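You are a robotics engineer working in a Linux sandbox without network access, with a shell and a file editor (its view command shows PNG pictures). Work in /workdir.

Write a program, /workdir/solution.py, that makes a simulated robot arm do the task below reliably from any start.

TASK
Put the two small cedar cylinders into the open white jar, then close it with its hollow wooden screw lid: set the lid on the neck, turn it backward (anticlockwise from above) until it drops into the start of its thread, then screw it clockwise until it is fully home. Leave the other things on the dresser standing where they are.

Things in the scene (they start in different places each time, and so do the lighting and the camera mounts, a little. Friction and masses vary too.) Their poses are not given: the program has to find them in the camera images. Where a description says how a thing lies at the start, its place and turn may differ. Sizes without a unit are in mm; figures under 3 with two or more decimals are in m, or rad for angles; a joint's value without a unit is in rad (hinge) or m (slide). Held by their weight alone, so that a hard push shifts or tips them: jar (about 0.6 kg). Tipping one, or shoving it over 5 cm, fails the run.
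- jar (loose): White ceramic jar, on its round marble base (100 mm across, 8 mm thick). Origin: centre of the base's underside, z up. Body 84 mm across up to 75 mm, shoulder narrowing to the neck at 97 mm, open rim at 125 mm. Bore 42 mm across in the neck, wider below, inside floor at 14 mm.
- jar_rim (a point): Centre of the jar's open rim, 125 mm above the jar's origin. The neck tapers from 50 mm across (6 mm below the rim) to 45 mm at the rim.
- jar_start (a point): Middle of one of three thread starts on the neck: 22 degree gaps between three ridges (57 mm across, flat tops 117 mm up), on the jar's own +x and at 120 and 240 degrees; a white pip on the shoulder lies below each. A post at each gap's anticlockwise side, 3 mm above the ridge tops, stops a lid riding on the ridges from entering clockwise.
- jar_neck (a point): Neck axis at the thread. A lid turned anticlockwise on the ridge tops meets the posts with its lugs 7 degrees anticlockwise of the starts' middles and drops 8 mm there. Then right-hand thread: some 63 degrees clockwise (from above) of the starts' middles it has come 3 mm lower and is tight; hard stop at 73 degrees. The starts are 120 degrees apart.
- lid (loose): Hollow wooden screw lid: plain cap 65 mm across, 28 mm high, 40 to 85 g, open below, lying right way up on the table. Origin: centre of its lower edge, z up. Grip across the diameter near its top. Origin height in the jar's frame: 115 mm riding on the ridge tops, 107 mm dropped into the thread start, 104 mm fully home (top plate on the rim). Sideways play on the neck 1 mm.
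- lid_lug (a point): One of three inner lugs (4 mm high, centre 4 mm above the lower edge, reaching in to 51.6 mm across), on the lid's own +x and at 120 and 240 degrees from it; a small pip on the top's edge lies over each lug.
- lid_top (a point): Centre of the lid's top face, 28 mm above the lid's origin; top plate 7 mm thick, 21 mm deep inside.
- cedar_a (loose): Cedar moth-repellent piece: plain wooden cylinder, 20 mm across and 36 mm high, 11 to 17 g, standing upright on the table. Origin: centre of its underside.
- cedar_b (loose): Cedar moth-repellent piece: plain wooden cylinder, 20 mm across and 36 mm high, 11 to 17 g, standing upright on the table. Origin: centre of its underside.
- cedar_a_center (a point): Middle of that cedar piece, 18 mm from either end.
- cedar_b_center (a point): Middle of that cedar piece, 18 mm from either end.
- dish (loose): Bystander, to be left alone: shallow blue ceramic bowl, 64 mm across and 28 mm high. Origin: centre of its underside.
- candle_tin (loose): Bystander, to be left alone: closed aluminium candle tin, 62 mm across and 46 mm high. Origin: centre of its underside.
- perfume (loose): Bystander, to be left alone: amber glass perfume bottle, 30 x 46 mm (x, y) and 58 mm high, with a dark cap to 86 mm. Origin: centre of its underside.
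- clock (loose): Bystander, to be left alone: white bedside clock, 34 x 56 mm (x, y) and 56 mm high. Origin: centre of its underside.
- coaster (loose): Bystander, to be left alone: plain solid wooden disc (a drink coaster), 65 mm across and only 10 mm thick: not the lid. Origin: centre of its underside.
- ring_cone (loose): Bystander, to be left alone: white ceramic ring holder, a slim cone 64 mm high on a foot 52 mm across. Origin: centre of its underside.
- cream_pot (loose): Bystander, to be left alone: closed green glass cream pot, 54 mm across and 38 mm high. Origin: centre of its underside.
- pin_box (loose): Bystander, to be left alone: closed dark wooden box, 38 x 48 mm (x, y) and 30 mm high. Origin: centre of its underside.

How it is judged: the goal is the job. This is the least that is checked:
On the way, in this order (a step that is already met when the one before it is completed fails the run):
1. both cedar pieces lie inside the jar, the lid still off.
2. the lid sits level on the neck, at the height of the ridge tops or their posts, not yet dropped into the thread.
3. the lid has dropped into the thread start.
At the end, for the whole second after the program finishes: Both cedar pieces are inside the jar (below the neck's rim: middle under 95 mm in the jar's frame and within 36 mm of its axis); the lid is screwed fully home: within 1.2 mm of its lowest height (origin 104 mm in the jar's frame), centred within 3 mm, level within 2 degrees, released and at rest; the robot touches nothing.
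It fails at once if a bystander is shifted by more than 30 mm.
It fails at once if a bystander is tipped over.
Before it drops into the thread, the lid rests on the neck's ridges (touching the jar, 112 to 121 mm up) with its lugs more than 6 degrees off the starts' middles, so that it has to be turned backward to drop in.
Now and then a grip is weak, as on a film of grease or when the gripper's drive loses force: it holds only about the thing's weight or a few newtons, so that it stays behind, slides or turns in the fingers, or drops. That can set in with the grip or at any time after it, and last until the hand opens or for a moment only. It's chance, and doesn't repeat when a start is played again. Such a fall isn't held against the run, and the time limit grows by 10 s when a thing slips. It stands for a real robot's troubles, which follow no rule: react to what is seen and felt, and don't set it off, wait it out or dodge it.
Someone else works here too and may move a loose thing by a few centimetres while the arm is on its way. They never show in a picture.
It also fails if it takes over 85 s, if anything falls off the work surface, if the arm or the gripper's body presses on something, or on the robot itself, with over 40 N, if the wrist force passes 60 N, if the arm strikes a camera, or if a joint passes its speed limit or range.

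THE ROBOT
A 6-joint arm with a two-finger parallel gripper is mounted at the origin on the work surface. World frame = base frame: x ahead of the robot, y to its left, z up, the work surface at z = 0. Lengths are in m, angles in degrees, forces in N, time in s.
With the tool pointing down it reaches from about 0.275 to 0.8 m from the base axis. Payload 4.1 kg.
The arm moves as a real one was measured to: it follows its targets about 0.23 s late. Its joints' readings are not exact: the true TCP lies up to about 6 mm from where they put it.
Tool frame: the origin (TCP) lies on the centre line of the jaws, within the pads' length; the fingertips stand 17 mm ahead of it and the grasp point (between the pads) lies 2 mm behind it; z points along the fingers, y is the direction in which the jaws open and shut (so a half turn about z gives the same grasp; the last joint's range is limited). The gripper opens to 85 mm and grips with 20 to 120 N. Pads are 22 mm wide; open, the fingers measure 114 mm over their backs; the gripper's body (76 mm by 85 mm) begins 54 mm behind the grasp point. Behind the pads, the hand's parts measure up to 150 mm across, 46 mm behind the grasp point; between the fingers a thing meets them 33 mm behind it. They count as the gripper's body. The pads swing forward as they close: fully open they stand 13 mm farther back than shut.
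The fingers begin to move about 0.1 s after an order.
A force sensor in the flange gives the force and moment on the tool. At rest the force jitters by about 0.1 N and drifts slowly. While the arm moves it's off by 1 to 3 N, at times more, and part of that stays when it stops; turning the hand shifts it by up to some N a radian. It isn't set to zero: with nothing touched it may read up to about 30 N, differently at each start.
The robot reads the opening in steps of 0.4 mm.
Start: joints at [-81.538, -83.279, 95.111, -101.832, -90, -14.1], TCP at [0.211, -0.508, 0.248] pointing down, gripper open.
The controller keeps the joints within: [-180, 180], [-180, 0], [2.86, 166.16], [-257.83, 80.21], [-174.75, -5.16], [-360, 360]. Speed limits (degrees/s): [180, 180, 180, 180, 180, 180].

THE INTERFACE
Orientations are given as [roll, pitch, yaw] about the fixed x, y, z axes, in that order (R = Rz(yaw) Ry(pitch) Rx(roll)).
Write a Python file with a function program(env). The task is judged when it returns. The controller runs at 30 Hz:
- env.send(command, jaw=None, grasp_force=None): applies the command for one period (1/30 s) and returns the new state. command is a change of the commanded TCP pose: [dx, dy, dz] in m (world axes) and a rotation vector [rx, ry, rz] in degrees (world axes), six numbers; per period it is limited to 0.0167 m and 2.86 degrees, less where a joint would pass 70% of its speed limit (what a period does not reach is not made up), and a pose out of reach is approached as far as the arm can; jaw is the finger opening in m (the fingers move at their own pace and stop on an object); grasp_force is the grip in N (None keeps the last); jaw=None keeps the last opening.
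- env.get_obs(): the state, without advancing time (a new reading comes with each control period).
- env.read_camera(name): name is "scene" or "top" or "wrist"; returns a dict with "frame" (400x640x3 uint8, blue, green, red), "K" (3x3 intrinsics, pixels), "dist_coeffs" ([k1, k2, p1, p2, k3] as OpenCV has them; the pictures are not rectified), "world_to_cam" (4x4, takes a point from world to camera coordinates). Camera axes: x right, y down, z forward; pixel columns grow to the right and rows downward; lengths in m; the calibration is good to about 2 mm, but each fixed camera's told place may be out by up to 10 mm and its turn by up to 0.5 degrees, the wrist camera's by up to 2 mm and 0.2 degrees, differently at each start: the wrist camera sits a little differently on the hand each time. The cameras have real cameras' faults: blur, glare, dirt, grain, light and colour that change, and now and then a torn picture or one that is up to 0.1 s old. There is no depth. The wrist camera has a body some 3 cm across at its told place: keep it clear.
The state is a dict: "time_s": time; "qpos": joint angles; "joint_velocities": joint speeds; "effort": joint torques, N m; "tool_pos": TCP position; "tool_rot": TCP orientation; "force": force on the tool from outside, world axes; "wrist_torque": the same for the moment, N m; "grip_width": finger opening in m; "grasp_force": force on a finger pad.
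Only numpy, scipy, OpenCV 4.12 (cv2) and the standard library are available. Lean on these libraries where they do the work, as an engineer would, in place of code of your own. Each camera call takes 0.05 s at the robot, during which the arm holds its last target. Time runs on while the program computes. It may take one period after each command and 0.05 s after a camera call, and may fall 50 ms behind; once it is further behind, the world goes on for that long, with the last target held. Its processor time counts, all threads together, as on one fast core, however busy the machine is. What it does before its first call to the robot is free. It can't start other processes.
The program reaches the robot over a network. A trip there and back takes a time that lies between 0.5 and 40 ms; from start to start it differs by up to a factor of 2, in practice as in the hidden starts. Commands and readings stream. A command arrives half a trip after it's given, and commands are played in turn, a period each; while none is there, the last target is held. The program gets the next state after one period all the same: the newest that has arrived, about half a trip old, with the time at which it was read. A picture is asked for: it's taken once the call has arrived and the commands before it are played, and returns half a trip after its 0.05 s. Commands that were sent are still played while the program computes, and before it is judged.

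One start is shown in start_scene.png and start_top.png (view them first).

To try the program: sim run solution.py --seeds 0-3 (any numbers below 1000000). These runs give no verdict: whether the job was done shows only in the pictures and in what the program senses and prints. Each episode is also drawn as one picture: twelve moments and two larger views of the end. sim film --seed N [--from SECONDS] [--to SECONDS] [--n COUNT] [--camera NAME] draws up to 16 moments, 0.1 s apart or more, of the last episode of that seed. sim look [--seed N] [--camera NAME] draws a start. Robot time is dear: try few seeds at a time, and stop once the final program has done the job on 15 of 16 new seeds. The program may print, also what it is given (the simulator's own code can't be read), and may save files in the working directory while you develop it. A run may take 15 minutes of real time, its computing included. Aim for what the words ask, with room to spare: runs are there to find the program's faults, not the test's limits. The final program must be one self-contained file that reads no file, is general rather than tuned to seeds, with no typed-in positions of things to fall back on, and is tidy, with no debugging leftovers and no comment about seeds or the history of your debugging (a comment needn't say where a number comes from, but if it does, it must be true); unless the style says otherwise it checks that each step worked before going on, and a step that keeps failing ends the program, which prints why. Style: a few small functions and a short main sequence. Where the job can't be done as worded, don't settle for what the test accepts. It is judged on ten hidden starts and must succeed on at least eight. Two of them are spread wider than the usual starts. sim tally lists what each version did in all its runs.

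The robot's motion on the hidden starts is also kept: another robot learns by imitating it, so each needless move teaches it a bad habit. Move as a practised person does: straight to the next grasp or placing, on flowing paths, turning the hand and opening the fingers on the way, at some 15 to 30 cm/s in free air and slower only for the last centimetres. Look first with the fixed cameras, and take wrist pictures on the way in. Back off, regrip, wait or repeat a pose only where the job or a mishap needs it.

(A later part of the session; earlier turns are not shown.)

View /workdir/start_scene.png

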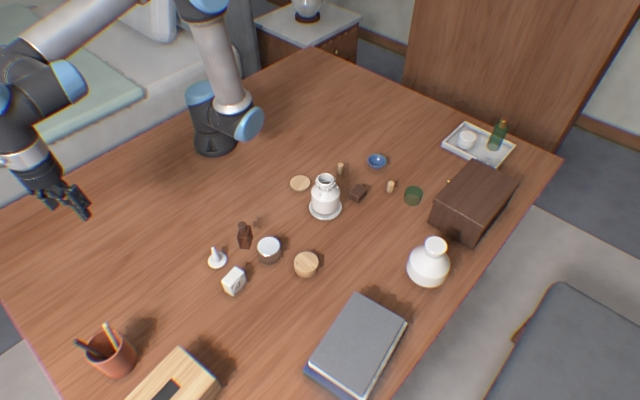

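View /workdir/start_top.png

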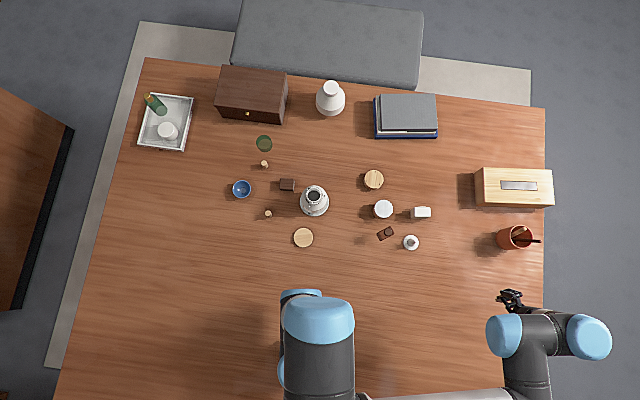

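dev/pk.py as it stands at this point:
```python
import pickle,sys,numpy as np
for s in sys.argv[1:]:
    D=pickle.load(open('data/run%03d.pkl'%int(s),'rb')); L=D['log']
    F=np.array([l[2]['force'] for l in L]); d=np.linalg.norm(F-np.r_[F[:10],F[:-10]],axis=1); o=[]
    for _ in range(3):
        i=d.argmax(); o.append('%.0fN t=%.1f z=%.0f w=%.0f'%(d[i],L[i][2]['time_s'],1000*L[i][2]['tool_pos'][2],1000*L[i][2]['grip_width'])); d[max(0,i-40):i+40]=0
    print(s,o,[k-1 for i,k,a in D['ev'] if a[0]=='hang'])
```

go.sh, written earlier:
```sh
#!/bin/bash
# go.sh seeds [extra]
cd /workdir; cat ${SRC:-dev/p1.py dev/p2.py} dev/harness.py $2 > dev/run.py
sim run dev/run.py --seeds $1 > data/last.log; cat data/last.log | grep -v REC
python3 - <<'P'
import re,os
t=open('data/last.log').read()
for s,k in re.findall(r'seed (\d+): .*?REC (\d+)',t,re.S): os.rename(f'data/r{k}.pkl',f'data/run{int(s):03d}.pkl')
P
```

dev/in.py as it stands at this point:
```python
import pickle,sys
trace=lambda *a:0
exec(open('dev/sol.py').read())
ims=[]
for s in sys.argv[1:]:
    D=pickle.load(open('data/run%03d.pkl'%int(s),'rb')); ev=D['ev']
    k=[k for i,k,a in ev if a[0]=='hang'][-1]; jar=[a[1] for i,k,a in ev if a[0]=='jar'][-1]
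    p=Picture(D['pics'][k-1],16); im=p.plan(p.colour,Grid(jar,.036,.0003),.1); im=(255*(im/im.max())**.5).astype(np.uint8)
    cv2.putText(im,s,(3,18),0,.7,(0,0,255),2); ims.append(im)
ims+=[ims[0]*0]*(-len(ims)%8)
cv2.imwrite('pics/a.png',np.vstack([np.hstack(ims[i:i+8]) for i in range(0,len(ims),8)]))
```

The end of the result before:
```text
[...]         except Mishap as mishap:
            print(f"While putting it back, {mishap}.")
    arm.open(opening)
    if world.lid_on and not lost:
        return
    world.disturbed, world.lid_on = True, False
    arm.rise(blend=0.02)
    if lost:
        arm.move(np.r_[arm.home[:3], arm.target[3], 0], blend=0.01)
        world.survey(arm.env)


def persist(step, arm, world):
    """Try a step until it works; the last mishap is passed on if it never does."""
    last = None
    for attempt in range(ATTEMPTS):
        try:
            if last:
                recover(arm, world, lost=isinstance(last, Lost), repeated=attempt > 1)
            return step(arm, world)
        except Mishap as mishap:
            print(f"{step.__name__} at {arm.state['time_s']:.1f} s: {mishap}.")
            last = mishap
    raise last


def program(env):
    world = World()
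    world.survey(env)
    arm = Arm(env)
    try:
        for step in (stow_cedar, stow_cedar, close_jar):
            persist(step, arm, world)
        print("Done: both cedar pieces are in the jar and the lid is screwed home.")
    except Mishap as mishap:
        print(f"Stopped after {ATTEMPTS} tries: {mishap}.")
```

```bash
cd /workdir; sim run solution.py --seeds 100-105 | tee data/final1.log
```

```text
seed 100: ran (27.02 s, 0.33 s of it while the program computed)
  peaks (forces smoothed over 0.04 s; joint_speed as a share of its limit): {'wrist_N': 10.16, 'joint_speed': 0.26}
  printed:
    Turned 38 degrees back; the lid dropped 8.0 mm.
    Screwed 70 degrees clockwise; the lid came 2.8 mm lower.
    Done: both cedar pieces are in the jar and the lid is screwed home.
seed 101: ran (28.44 s, 0.68 s of it while the program computed)
  peaks (forces smoothed over 0.04 s; joint_speed as a share of its limit): {'wrist_N': 10.63, 'joint_speed': 0.51}
  printed:
    close_jar at 20.9 s: the fingers slide down the lid.
    Turned 36 degrees back; the lid dropped 8.1 mm.
    Screwed 70 degrees clockwise; the lid came 2.8 mm lower.
    Done: both cedar pieces are in the jar and the lid is screwed home.
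seed 102: ran (25.2 s, 0.57 s of it while the program computed)
  peaks (forces smoothed over 0.04 s; joint_speed as a share of its limit): {'wrist_N': 11.87, 'joint_speed': 0.47}; upsets: ['cedar_a was moved 26 mm at 1.8 s']
  printed:
    Turned 37 degrees back; the lid dropped 8.1 mm.
    Screwed 70 degrees clockwise; the lid came 2.8 mm lower.
    Done: both cedar pieces are in the jar and the lid is screwed home.
seed 103: ran (29.3 s, 0.62 s of it while the program computed)
  peaks (forces smoothed over 0.04 s; joint_speed as a share of its limit): {'wrist_N': 25.73, 'joint_speed': 0.29}; upsets: ['cedar_a was moved 18 mm at 3.1 s']
  printed:
    Turned 31 degrees back; the lid dropped 8.1 mm.
    Screwed 70 degrees clockwise; the lid came 2.8 mm lower.
    Done: both cedar pieces are in the jar and the lid is screwed home.
seed 104: ran (33.97 s, 0.37 s of it while the program computed)
  peaks (forces smoothed over 0.04 s; joint_speed as a share of its limit): {'wrist_N': 11.1, 'joint_speed': 0.38}
  printed:
    close_jar at 18.0 s: the thing slipped out of the fingers.
    close_jar at 21.1 s: the thing slipped out of the fingers.
    Turned 40 degrees back; the lid dropped 8.1 mm.
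    Screwed 70 degrees clockwise; the lid came 2.8 mm lower.
    Done: both cedar pieces are in the jar and the lid is screwed home.
seed 105: ran (27.27 s, 0.57 s of it while the program computed)
  peaks (forces smoothed over 0.04 s; joint_speed as a share of its limit): {'wrist_N': 13.67, 'joint_speed': 0.37}; upsets: ['cedar_a was moved 29 mm at 8.1 s']
  printed:
    Turned 32 degrees back; the lid dropped 8.0 mm.
    Screwed 70 degrees clockwise; the lid came 2.8 mm lower.
    Done: both cedar pieces are in the jar and the lid is screwed home.
seed 100 drawn, picture: /workdir/pics/film_57_100.png
seed 101 drawn, picture: /workdir/pics/film_57_101.png
seed 102 drawn, picture: /workdir/pics/film_57_102.png
seed 103 drawn, picture: /workdir/pics/film_57_103.png
seed 104 drawn, picture: /workdir/pics/film_57_104.png
seed 105 drawn, picture: /workdir/pics/film_57_105.png
6 run
```

```bash
cd /workdir; sim film --seed 104 --from 16.5 --to 24 --n 16 --camera wrist; sim film --seed 103 --from 2.5 --to 29 --n 16 --camera wrist; cat > dev/ends.py <<'E'
import cv2,sys,glob,numpy as np
ims=[]
for s in sys.argv[1:]:
    f=max(glob.glob(f'pics/film_*_{s}.png'),key=lambda f:int(f.split('_')[1])); im=cv2.imread(f)
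    e=np.hstack([im[675:1125,100:500],cv2.resize(im[450:675,900:1200][40:190,50:270],(560,450),interpolation=cv2.INTER_CUBIC)]); cv2.putText(e,s,(5,45),0,1,(0,255,255),2); ims.append(e)
ims+=[ims[0]*0]*(len(ims)%2)
cv2.imwrite('pics/a.png',np.vstack([np.hstack(ims[i:i+2]) for i in range(0,len(ims),2)]))
E
python3 dev/ends.py 100 101 102 103 104 105; ls pics | grep part
```

View /workdir/pics/a.png

```text
picture: /workdir/pics/part_2_104.png
picture: /workdir/pics/part_3_103.png
part_0_12.png
part_1_14.png
part_2_104.png
part_3_103.png
```

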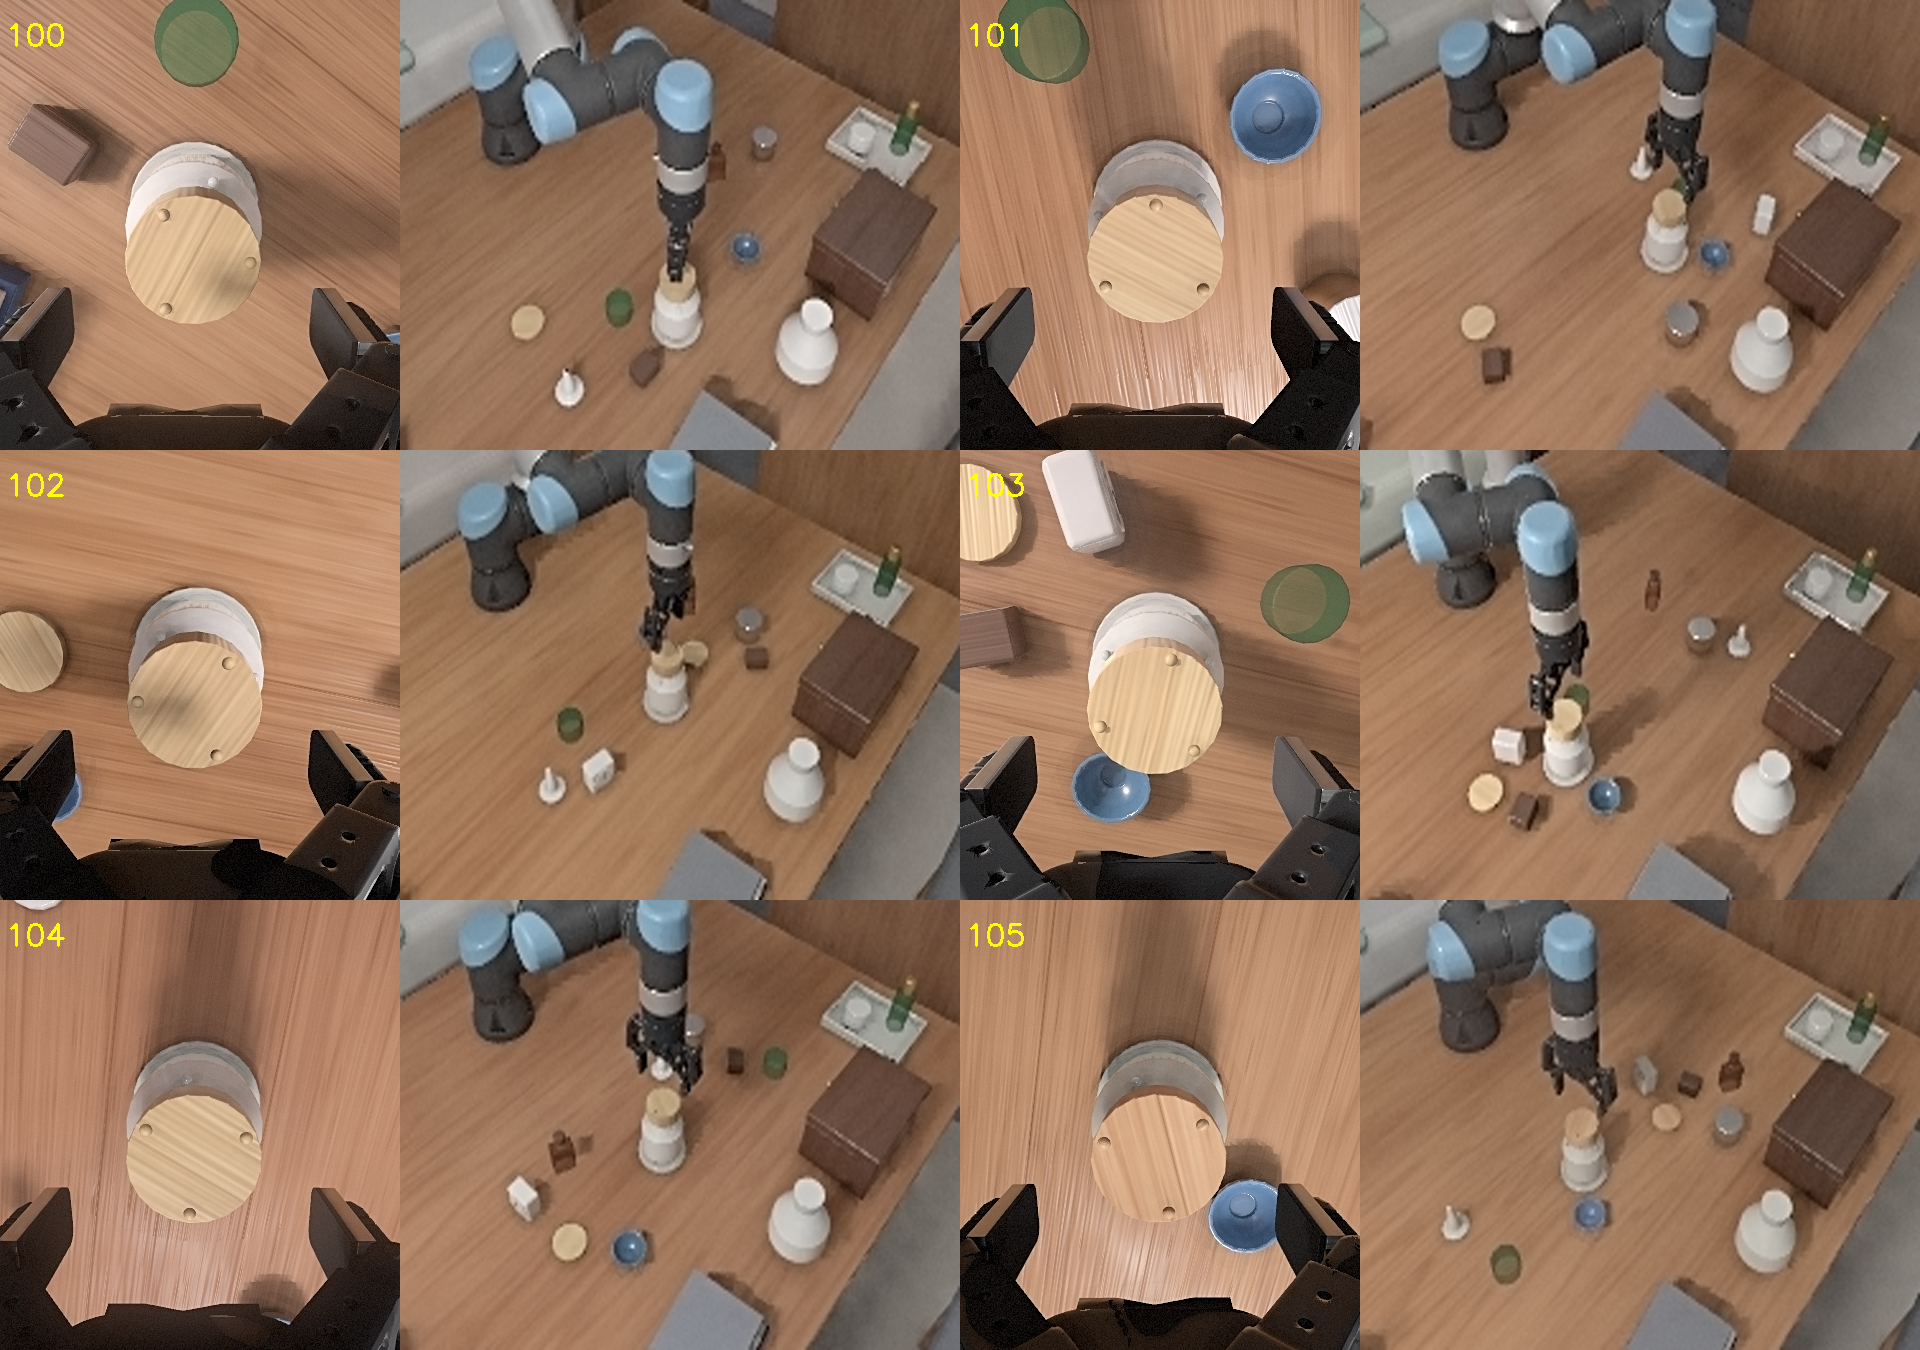

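View /workdir/pics/part_2_104.png

View /workdir/pics/part_3_103.png

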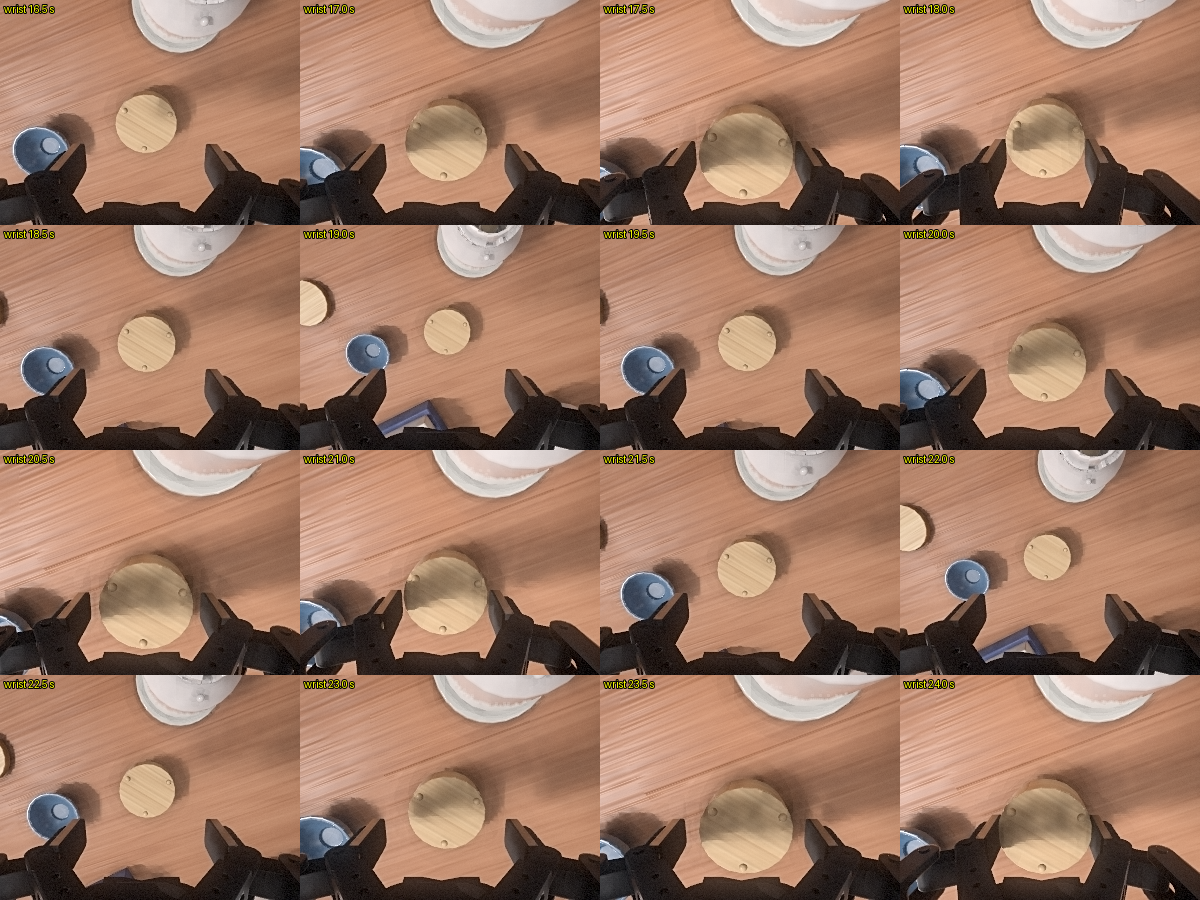

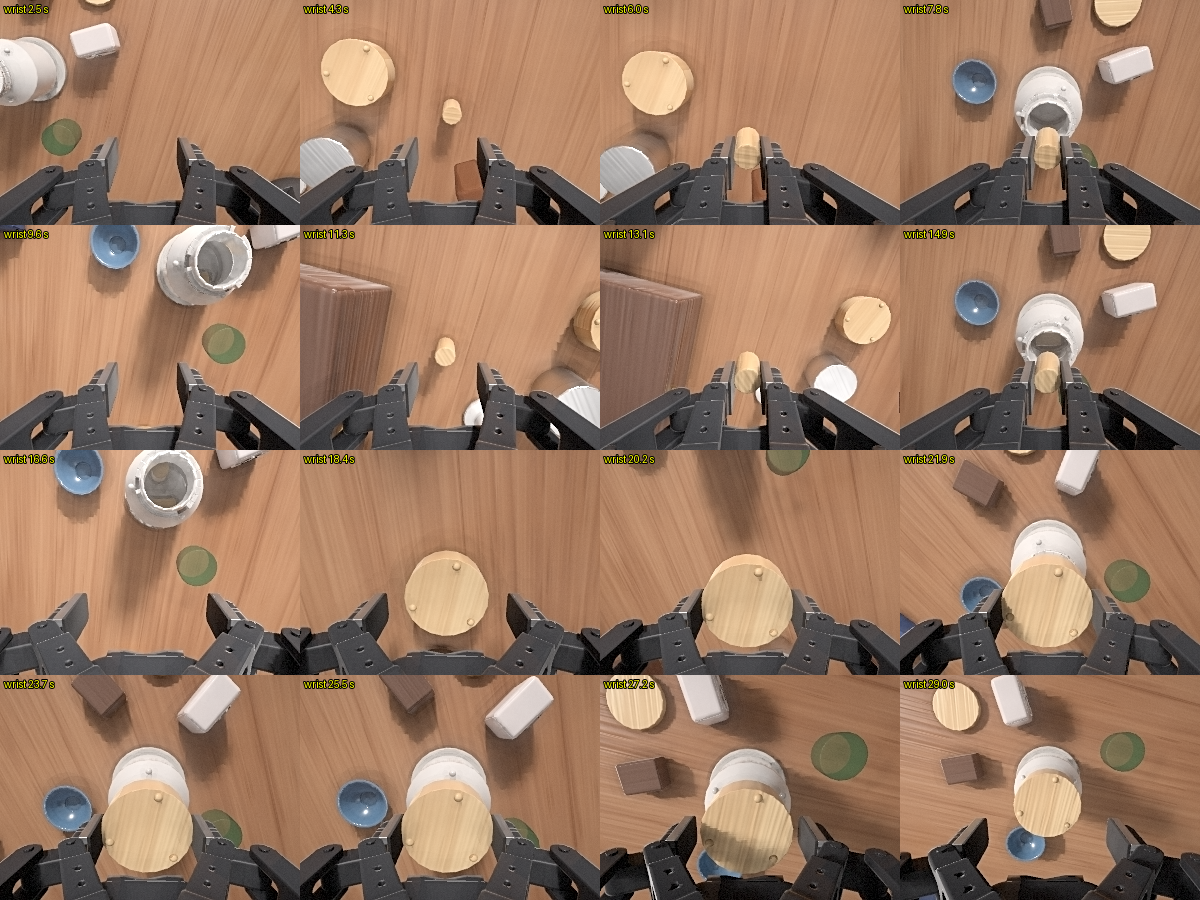

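```bash
cd /workdir; dev/go.sh 103 | grep -v "piece \[\|jar \["; python3 dev/pk.py 103; sim run solution.py --seeds 106-110 | tee data/final2.log
```

```text
seed 103: ran (29.11 s, 0.36 s of it while the program computed)
  peaks (forces smoothed over 0.04 s; joint_speed as a share of its limit): {'wrist_N': 22.03, 'joint_speed': 0.29}; upsets: ['cedar_a was moved 18 mm at 2.9 s']
  printed:
      0.0 [1.35, 1.34, 0.3, 0.3]
     16.8 lid [0.5201 0.1642 0.0037] 0.8249 [ 1.1 -0.8  0.1]
     17.4 lid [0.5204 0.1658 0.0046] 0.8941 [0.4 1.6 0.9]
     20.6 try 0.7885 0.005
     20.6 hang [-0.0001 -0.0008 -0.0255] 0.7885 8.0 100.0 100 2.0
     22.6 ridge -0.0001 7.4381
     24.8 gap -4.0 -0.008
    Turned 33 degrees back; the lid dropped 8.0 mm.
     26.8 screwed 0.0 0.0028 0.0029 9.8938
    Screwed 70 degrees clockwise; the lid came 2.8 mm lower.
     27.8 home [0.0007 0.0003 0.1046] 104 100.0 1.0
    Done: both cedar pieces are in the jar and the lid is screwed home.
seed 103 drawn, picture: /workdir/pics/film_58_103.png
1 run
103 ['26N t=12.1 z=45 w=19', '16N t=18.9 z=43 w=63', '14N t=24.9 z=136 w=63'] [13]
seed 106: ran (29.52 s, 0.39 s of it while the program computed)
  peaks (forces smoothed over 0.04 s; joint_speed as a share of its limit): {'wrist_N': 10.06, 'joint_speed': 0.42}
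  printed:
    close_jar at 22.1 s: the fingers slide down the lid.
    Turned 35 degrees back; the lid dropped 8.1 mm.
    Screwed 70 degrees clockwise; the lid came 2.8 mm lower.
    Done: both cedar pieces are in the jar and the lid is screwed home.
seed 107: ran (26.07 s, 0.59 s of it while the program computed)
  peaks (forces smoothed over 0.04 s; joint_speed as a share of its limit): {'wrist_N': 12.45, 'joint_speed': 0.49}
  printed:
    Turned 28 degrees back; the lid dropped 8.0 mm.
    Screwed 70 degrees clockwise; the lid came 2.8 mm lower.
    Done: both cedar pieces are in the jar and the lid is screwed home.
seed 108: ran (25.52 s, 0.91 s of it while the program computed)
  peaks (forces smoothed over 0.04 s; joint_speed as a share of its limit): {'wrist_N': 11.61, 'joint_speed': 0.49}; upsets: ['cedar_a was moved 27 mm at 2.1 s']
  printed:
    Turned 30 degrees back; the lid dropped 7.8 mm.
    Screwed 70 degrees clockwise; the lid came 2.9 mm lower.
    Done: both cedar pieces are in the jar and the lid is screwed home.
seed 109: ran (28.44 s, 0.33 s of it while the program computed)
  peaks (forces smoothed over 0.04 s; joint_speed as a share of its limit): {'wrist_N': 14.07, 'joint_speed': 0.5}
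  printed:
    close_jar at 20.8 s: the fingers slide down the lid.
    Turned 35 degrees back; the lid dropped 8.2 mm.
    Screwed 70 degrees clockwise; the lid came 2.8 mm lower.
    Done: both cedar pieces are in the jar and the lid is screwed home.
seed 110: ran (26.5 s, 0.56 s of it while the program computed)
  peaks (forces smoothed over 0.04 s; joint_speed as a share of its limit): {'wrist_N': 13.58, 'joint_speed': 0.37}
  printed:
    Turned 44 degrees back; the lid dropped 8.0 mm.
    Screwed 70 degrees clockwise; the lid came 2.8 mm lower.
    Done: both cedar pieces are in the jar and the lid is screwed home.
seed 106 drawn, picture: /workdir/pics/film_63_106.png
seed 107 drawn, picture: /workdir/pics/film_63_107.png
seed 108 drawn, picture: /workdir/pics/film_63_108.png
seed 109 drawn, picture: /workdir/pics/film_63_109.png
seed 110 drawn, picture: /workdir/pics/film_63_110.png
5 run
```

```bash
cd /workdir; python3 dev/ends.py 106 107 108 109 110; cp pics/a.png pics/ends2.png; for s in 106 109; do dev/go.sh $s | grep -v "piece \[\|jar \["; done; sim run solution.py --seeds 111-115 | tee data/final3.log; python3 dev/ends.py 111 112 113 114 115
```

View /workdir/pics/ends2.png

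View /workdir/pics/a.png

```text
seed 106: ran (28.4 s, 0.51 s of it while the program computed)
  peaks (forces smoothed over 0.04 s; joint_speed as a share of its limit): {'wrist_N': 10.65, 'joint_speed': 0.42}
  printed:
      0.0 [1.53, 1.12, 0.16, 0.14]
     15.9 lid [0.6183 0.2185 0.005 ] 0.7756 [6.3 2.5 1. ]
     16.5 lid [0.618  0.2197 0.0063] 0.8718 [-0.2  1.2  1.3]
     19.8 try 0.8269 0.0015
     19.8 hang [-0.0004 -0.0004 -0.0251] 0.8269 106.0 4.0 4 0.0
     21.9 ridge -0.0012 7.9176
     24.1 gap -0.0 -0.0078
    Turned 35 degrees back; the lid dropped 7.8 mm.
     26.1 screwed 0.0 0.003 0.0029 8.5585
    Screwed 70 degrees clockwise; the lid came 3.0 mm lower.
     27.0 home [-0.0001  0.0004  0.1026] 4 4.0 1.0
    Done: both cedar pieces are in the jar and the lid is screwed home.
seed 106 drawn, picture: /workdir/pics/film_64_106.png
1 run
seed 109: ran (26.89 s, 0.41 s of it while the program computed)
  peaks (forces smoothed over 0.04 s; joint_speed as a share of its limit): {'wrist_N': 14.31, 'joint_speed': 0.5}
  printed:
      0.0 [1.37, 1.32, 0.26, 0.25]
     14.6 lid [ 0.44   -0.2903  0.0032] 0.6916 [ 2.   0.7 -2.8]
     15.3 lid [ 0.4397 -0.2909  0.0037] 0.86 [-0.2 -0.6  0.5]
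     18.5 try 0.9231 0.0046
     18.5 hang [ 0.0003 -0.002  -0.0234] 0.9231 60.0 114.0 114 4.0
     20.3 ridge 0.0017 7.8106
     22.6 gap -3.0 -0.0081
    Turned 36 degrees back; the lid dropped 8.1 mm.
     24.6 screwed 0.0 0.0028 0.0029 12.2075
    Screwed 70 degrees clockwise; the lid came 2.8 mm lower.
     25.5 home [-0.0014 -0.0004  0.1047] 114 114.0 1.0
    Done: both cedar pieces are in the jar and the lid is screwed home.
seed 109 drawn, picture: /workdir/pics/film_65_109.png
1 run
seed 111: ran (29.51 s, 0.33 s of it while the program computed)
  peaks (forces smoothed over 0.04 s; joint_speed as a share of its limit): {'wrist_N': 12.27, 'joint_speed': 0.43}
  printed:
    Turned 31 degrees back; the lid dropped 8.0 mm.
    Screwed 70 degrees clockwise; the lid came 2.8 mm lower.
    Done: both cedar pieces are in the jar and the lid is screwed home.
seed 112: ran (26.47 s, 0.39 s of it while the program computed)
  peaks (forces smoothed over 0.04 s; joint_speed as a share of its limit): {'wrist_N': 14.01, 'joint_speed': 0.48}
  printed:
    Turned 26 degrees back; the lid dropped 8.0 mm.
    Screwed 70 degrees clockwise; the lid came 2.8 mm lower.
    Done: both cedar pieces are in the jar and the lid is screwed home.
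seed 113: ran (26.47 s, 0.38 s of it while the program computed)
  peaks (forces smoothed over 0.04 s; joint_speed as a share of its limit): {'wrist_N': 9.6, 'joint_speed': 0.53}
  printed:
    Turned 30 degrees back; the lid dropped 8.1 mm.
    Screwed 70 degrees clockwise; the lid came 2.8 mm lower.
    Done: both cedar pieces are in the jar and the lid is screwed home.
seed 114: ran (25.33 s, 0.32 s of it while the program computed)
  peaks (forces smoothed over 0.04 s; joint_speed as a share of its limit): {'wrist_N': 8.84, 'joint_speed': 0.47}
  printed:
    Turned 28 degrees back; the lid dropped 8.0 mm.
    Screwed 70 degrees clockwise; the lid came 2.8 mm lower.
    Done: both cedar pieces are in the jar and the lid is screwed home.
seed 115: ran (27.73 s, 0.27 s of it while the program computed)
  peaks (forces smoothed over 0.04 s; joint_speed as a share of its limit): {'wrist_N': 12.02, 'joint_speed': 0.54}
  printed:
    Turned 39 degrees back; the lid dropped 8.1 mm.
    Screwed 70 degrees clockwise; the lid came 2.8 mm lower.
    Done: both cedar pieces are in the jar and the lid is screwed home.
seed 111 drawn, picture: /workdir/pics/film_70_111.png
seed 112 drawn, picture: /workdir/pics/film_70_112.png
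seed 113 drawn, picture: /workdir/pics/film_70_113.png
seed 114 drawn, picture: /workdir/pics/film_70_114.png
seed 115 drawn, picture: /workdir/pics/film_70_115.png
5 run
```

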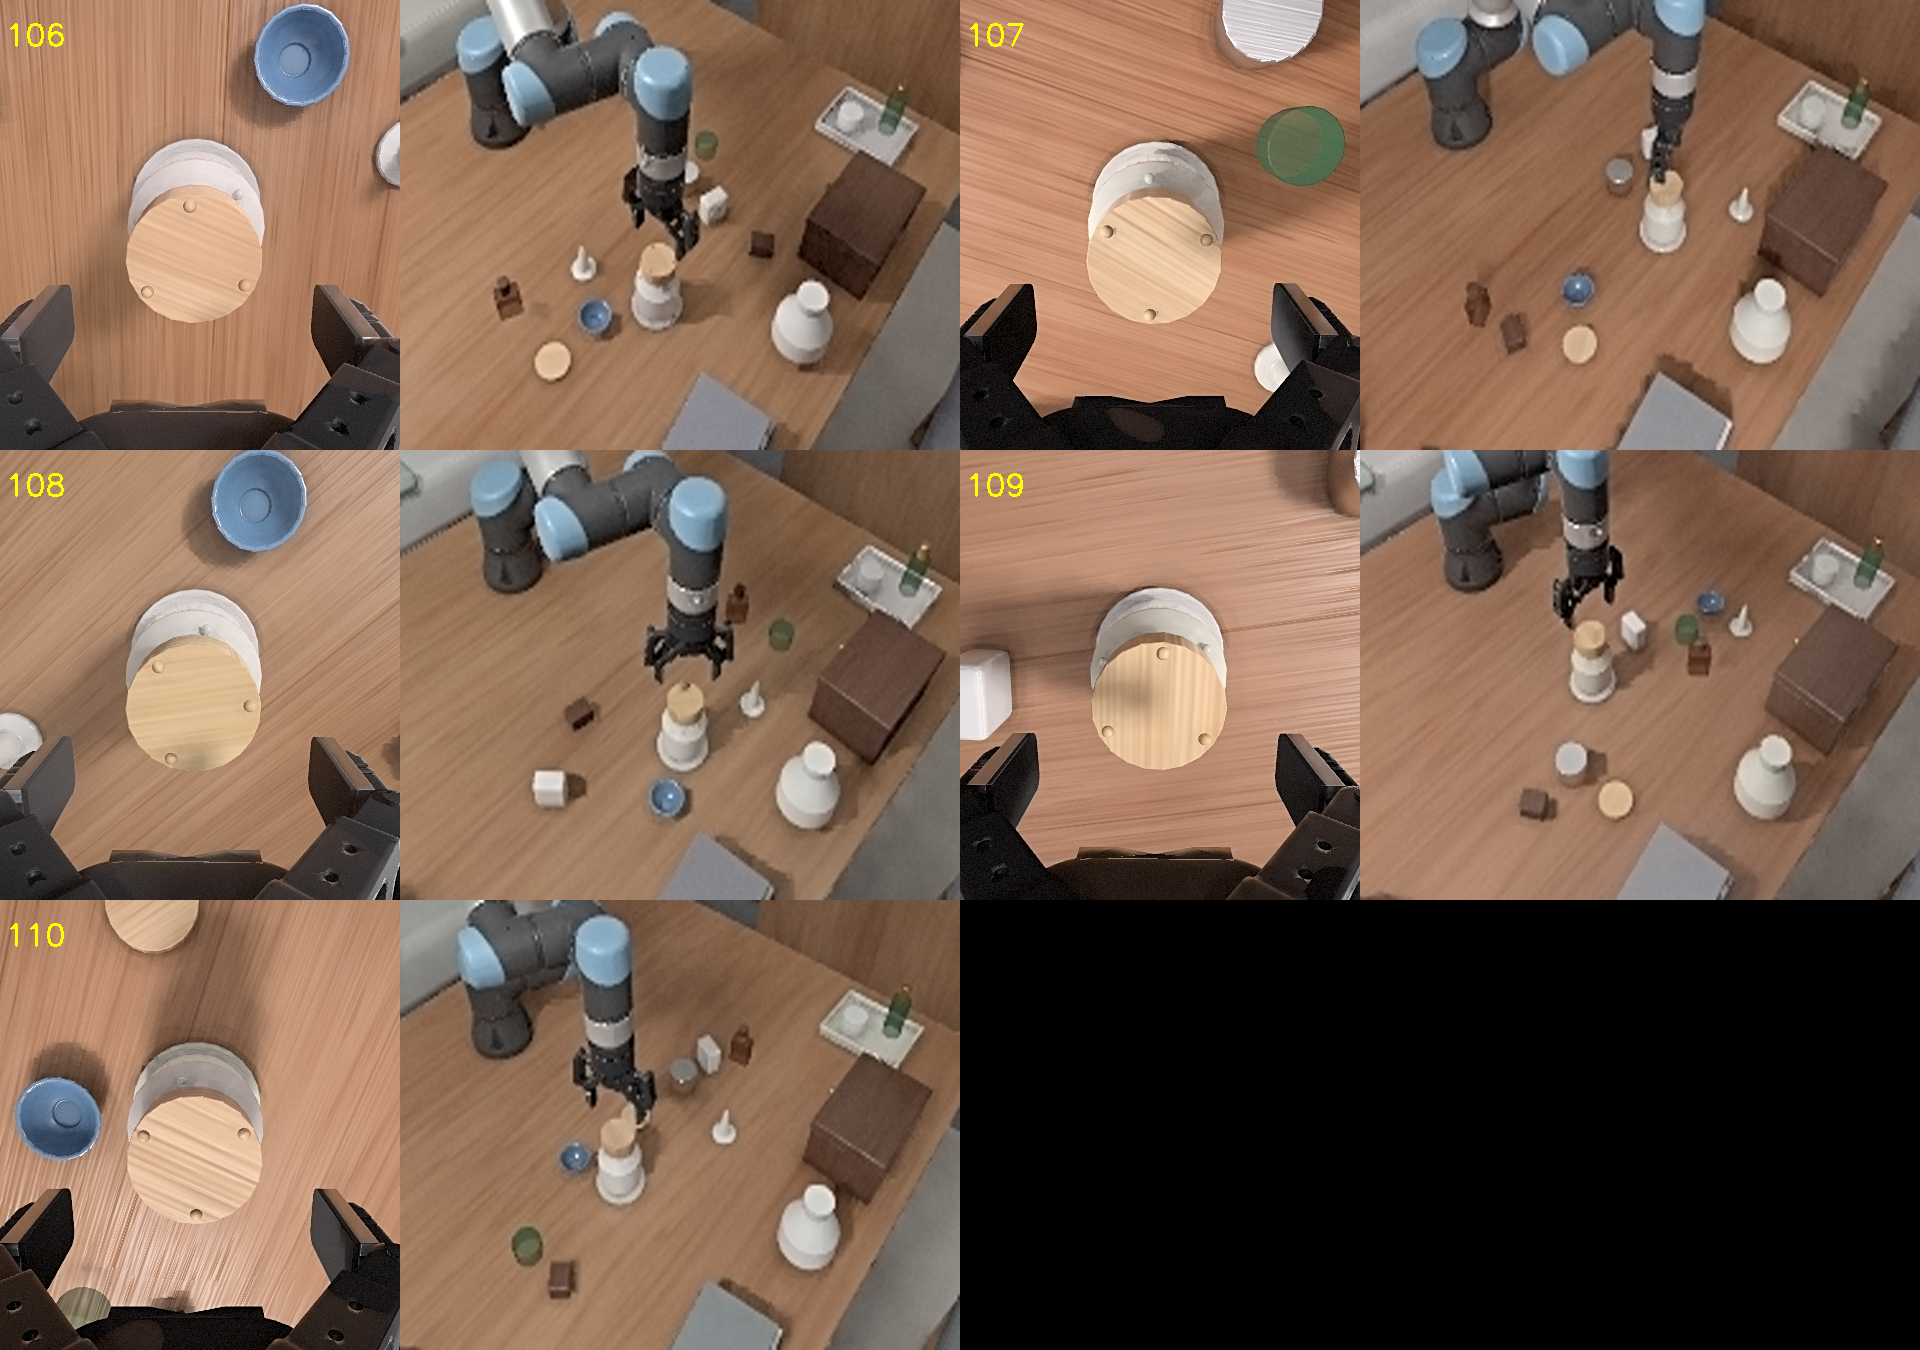

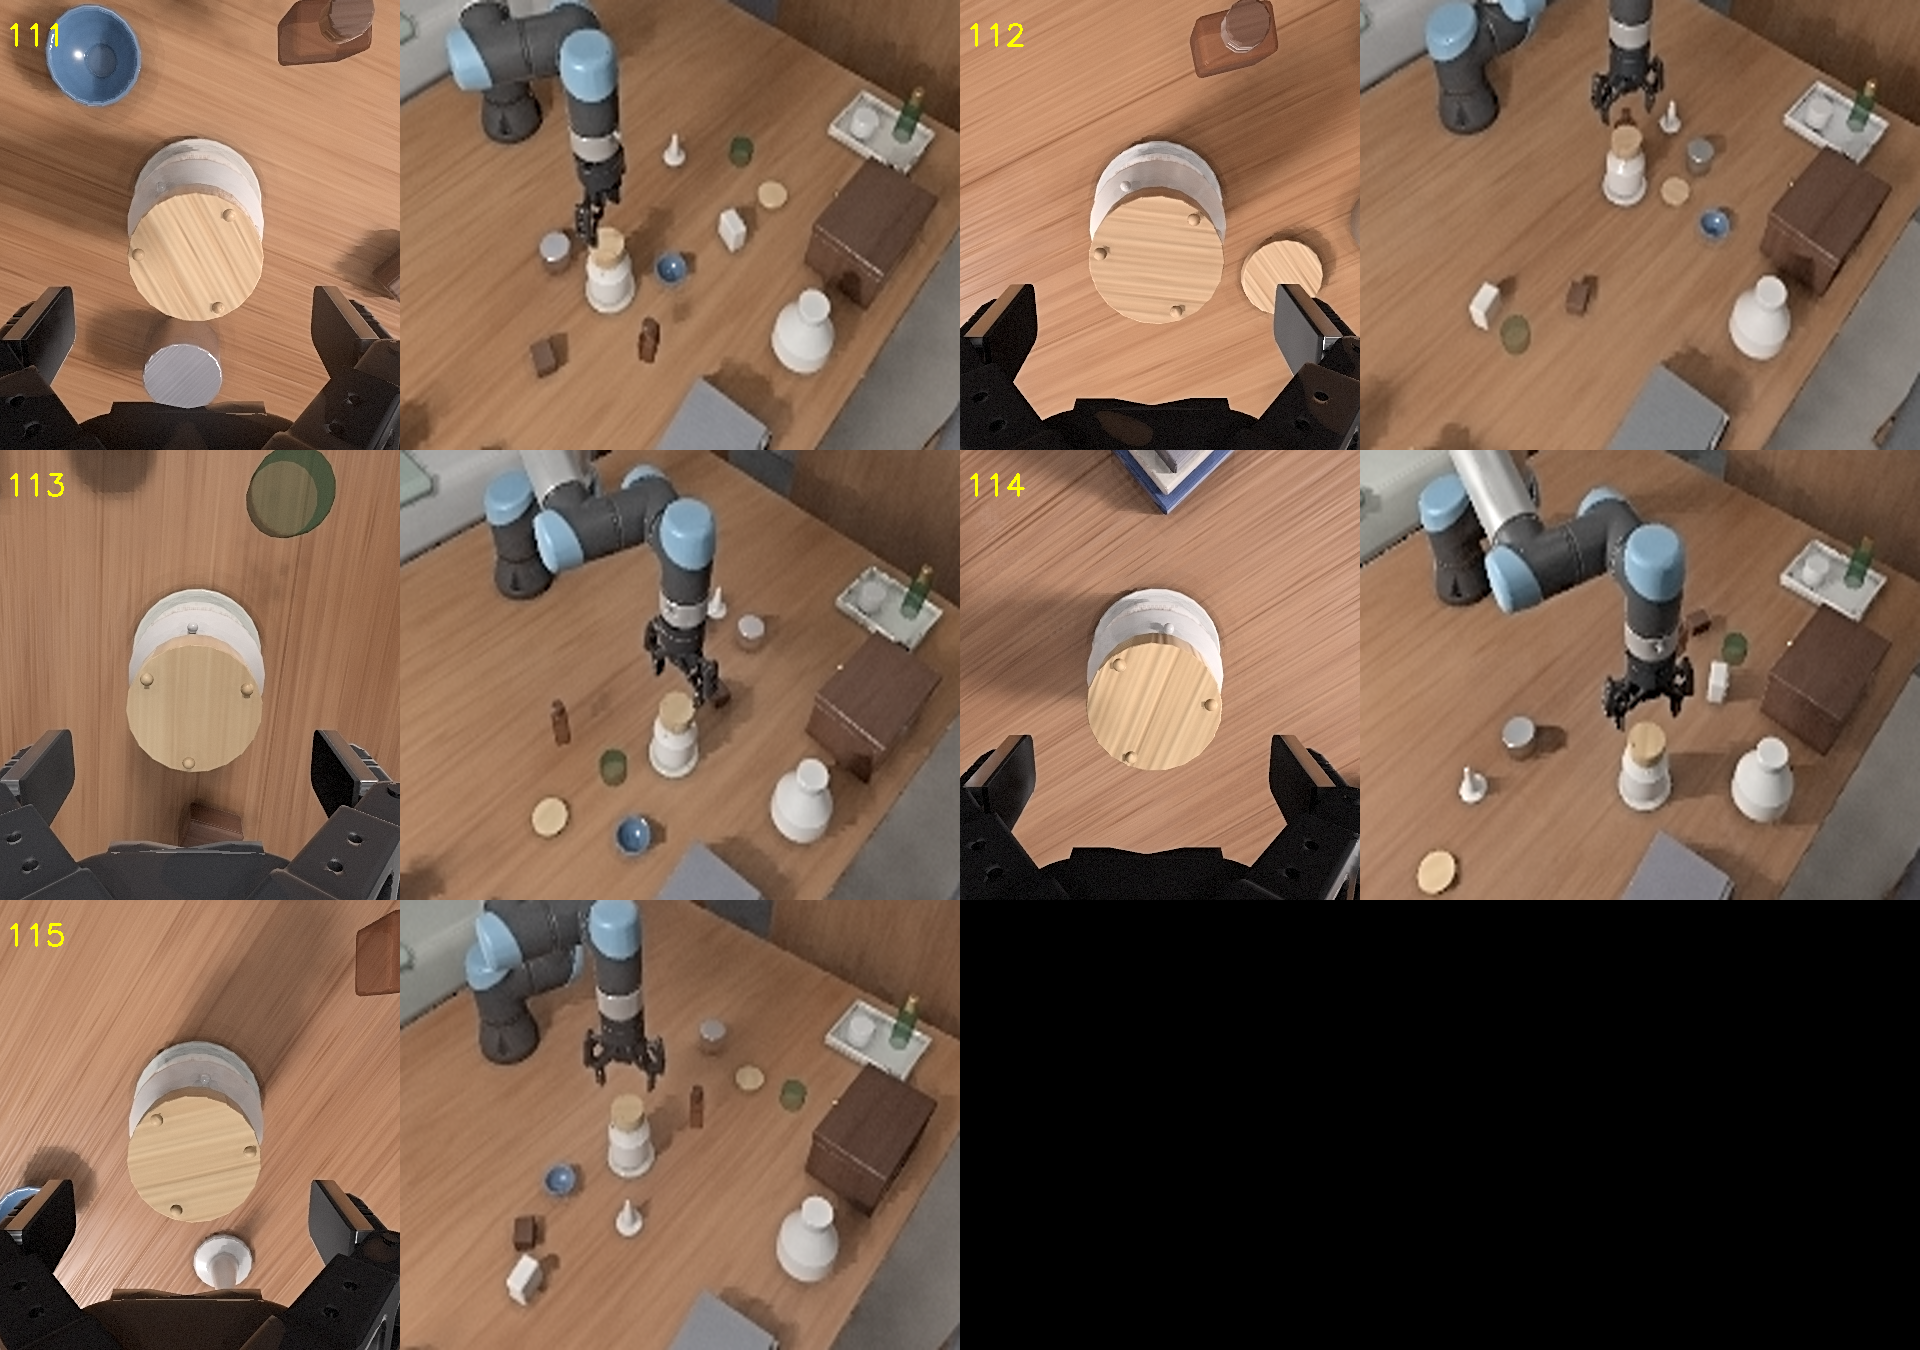

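```bash
cd /workdir; sim tally; grep -nE "open\(['\"]|pickle|seed|trace" solution.py; grep -n "^import\|^from" solution.py
```

```text
versions 1-5: 35 runs
version 6, dev/run.py: 4 runs, on seeds 8-11; peak wrist force 36 N, highest fall 78 mm
version 7, dev/run.py: 3 runs, on seeds 12-14; peak wrist force 66 N, highest fall 97 mm
version 8, dev/run.py: 2 runs, on seeds 13-14; peak wrist force 27 N, highest fall 97 mm
version 9, dev/run.py: 1 runs, on seeds 15; peak wrist force 12 N, highest fall 100 mm
version 10, dev/run.py: 1 runs, on seeds 16; peak wrist force 11 N, highest fall 0 mm
version 11, dev/run.py: 1 runs, on seeds 17; peak wrist force 14 N, highest fall 0 mm
version 12, dev/run.py: 1 runs, on seeds 18; peak wrist force 13 N, highest fall 0 mm
version 13, dev/run.py: 1 runs, on seeds 21; peak wrist force 39 N, highest fall 78 mm
version 14, dev/run.py: 1 runs, on seeds 19; peak wrist force 30 N, highest fall 59 mm
version 15, dev/run.py: 1 runs, on seeds 21; peak wrist force 13 N, highest fall 68 mm
version 16, solution.py as it stands: 16 runs, on seeds 100-115; peak wrist force 26 N, highest fall 79 mm
version 17, dev/run.py: 3 runs, on seeds 103,106,109; peak wrist force 22 N, highest fall 78 mm
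7:import cv2
8:import numpy as np
9:from scipy.optimize import least_squares
10:from scipy.spatial.transform import Rotation
```

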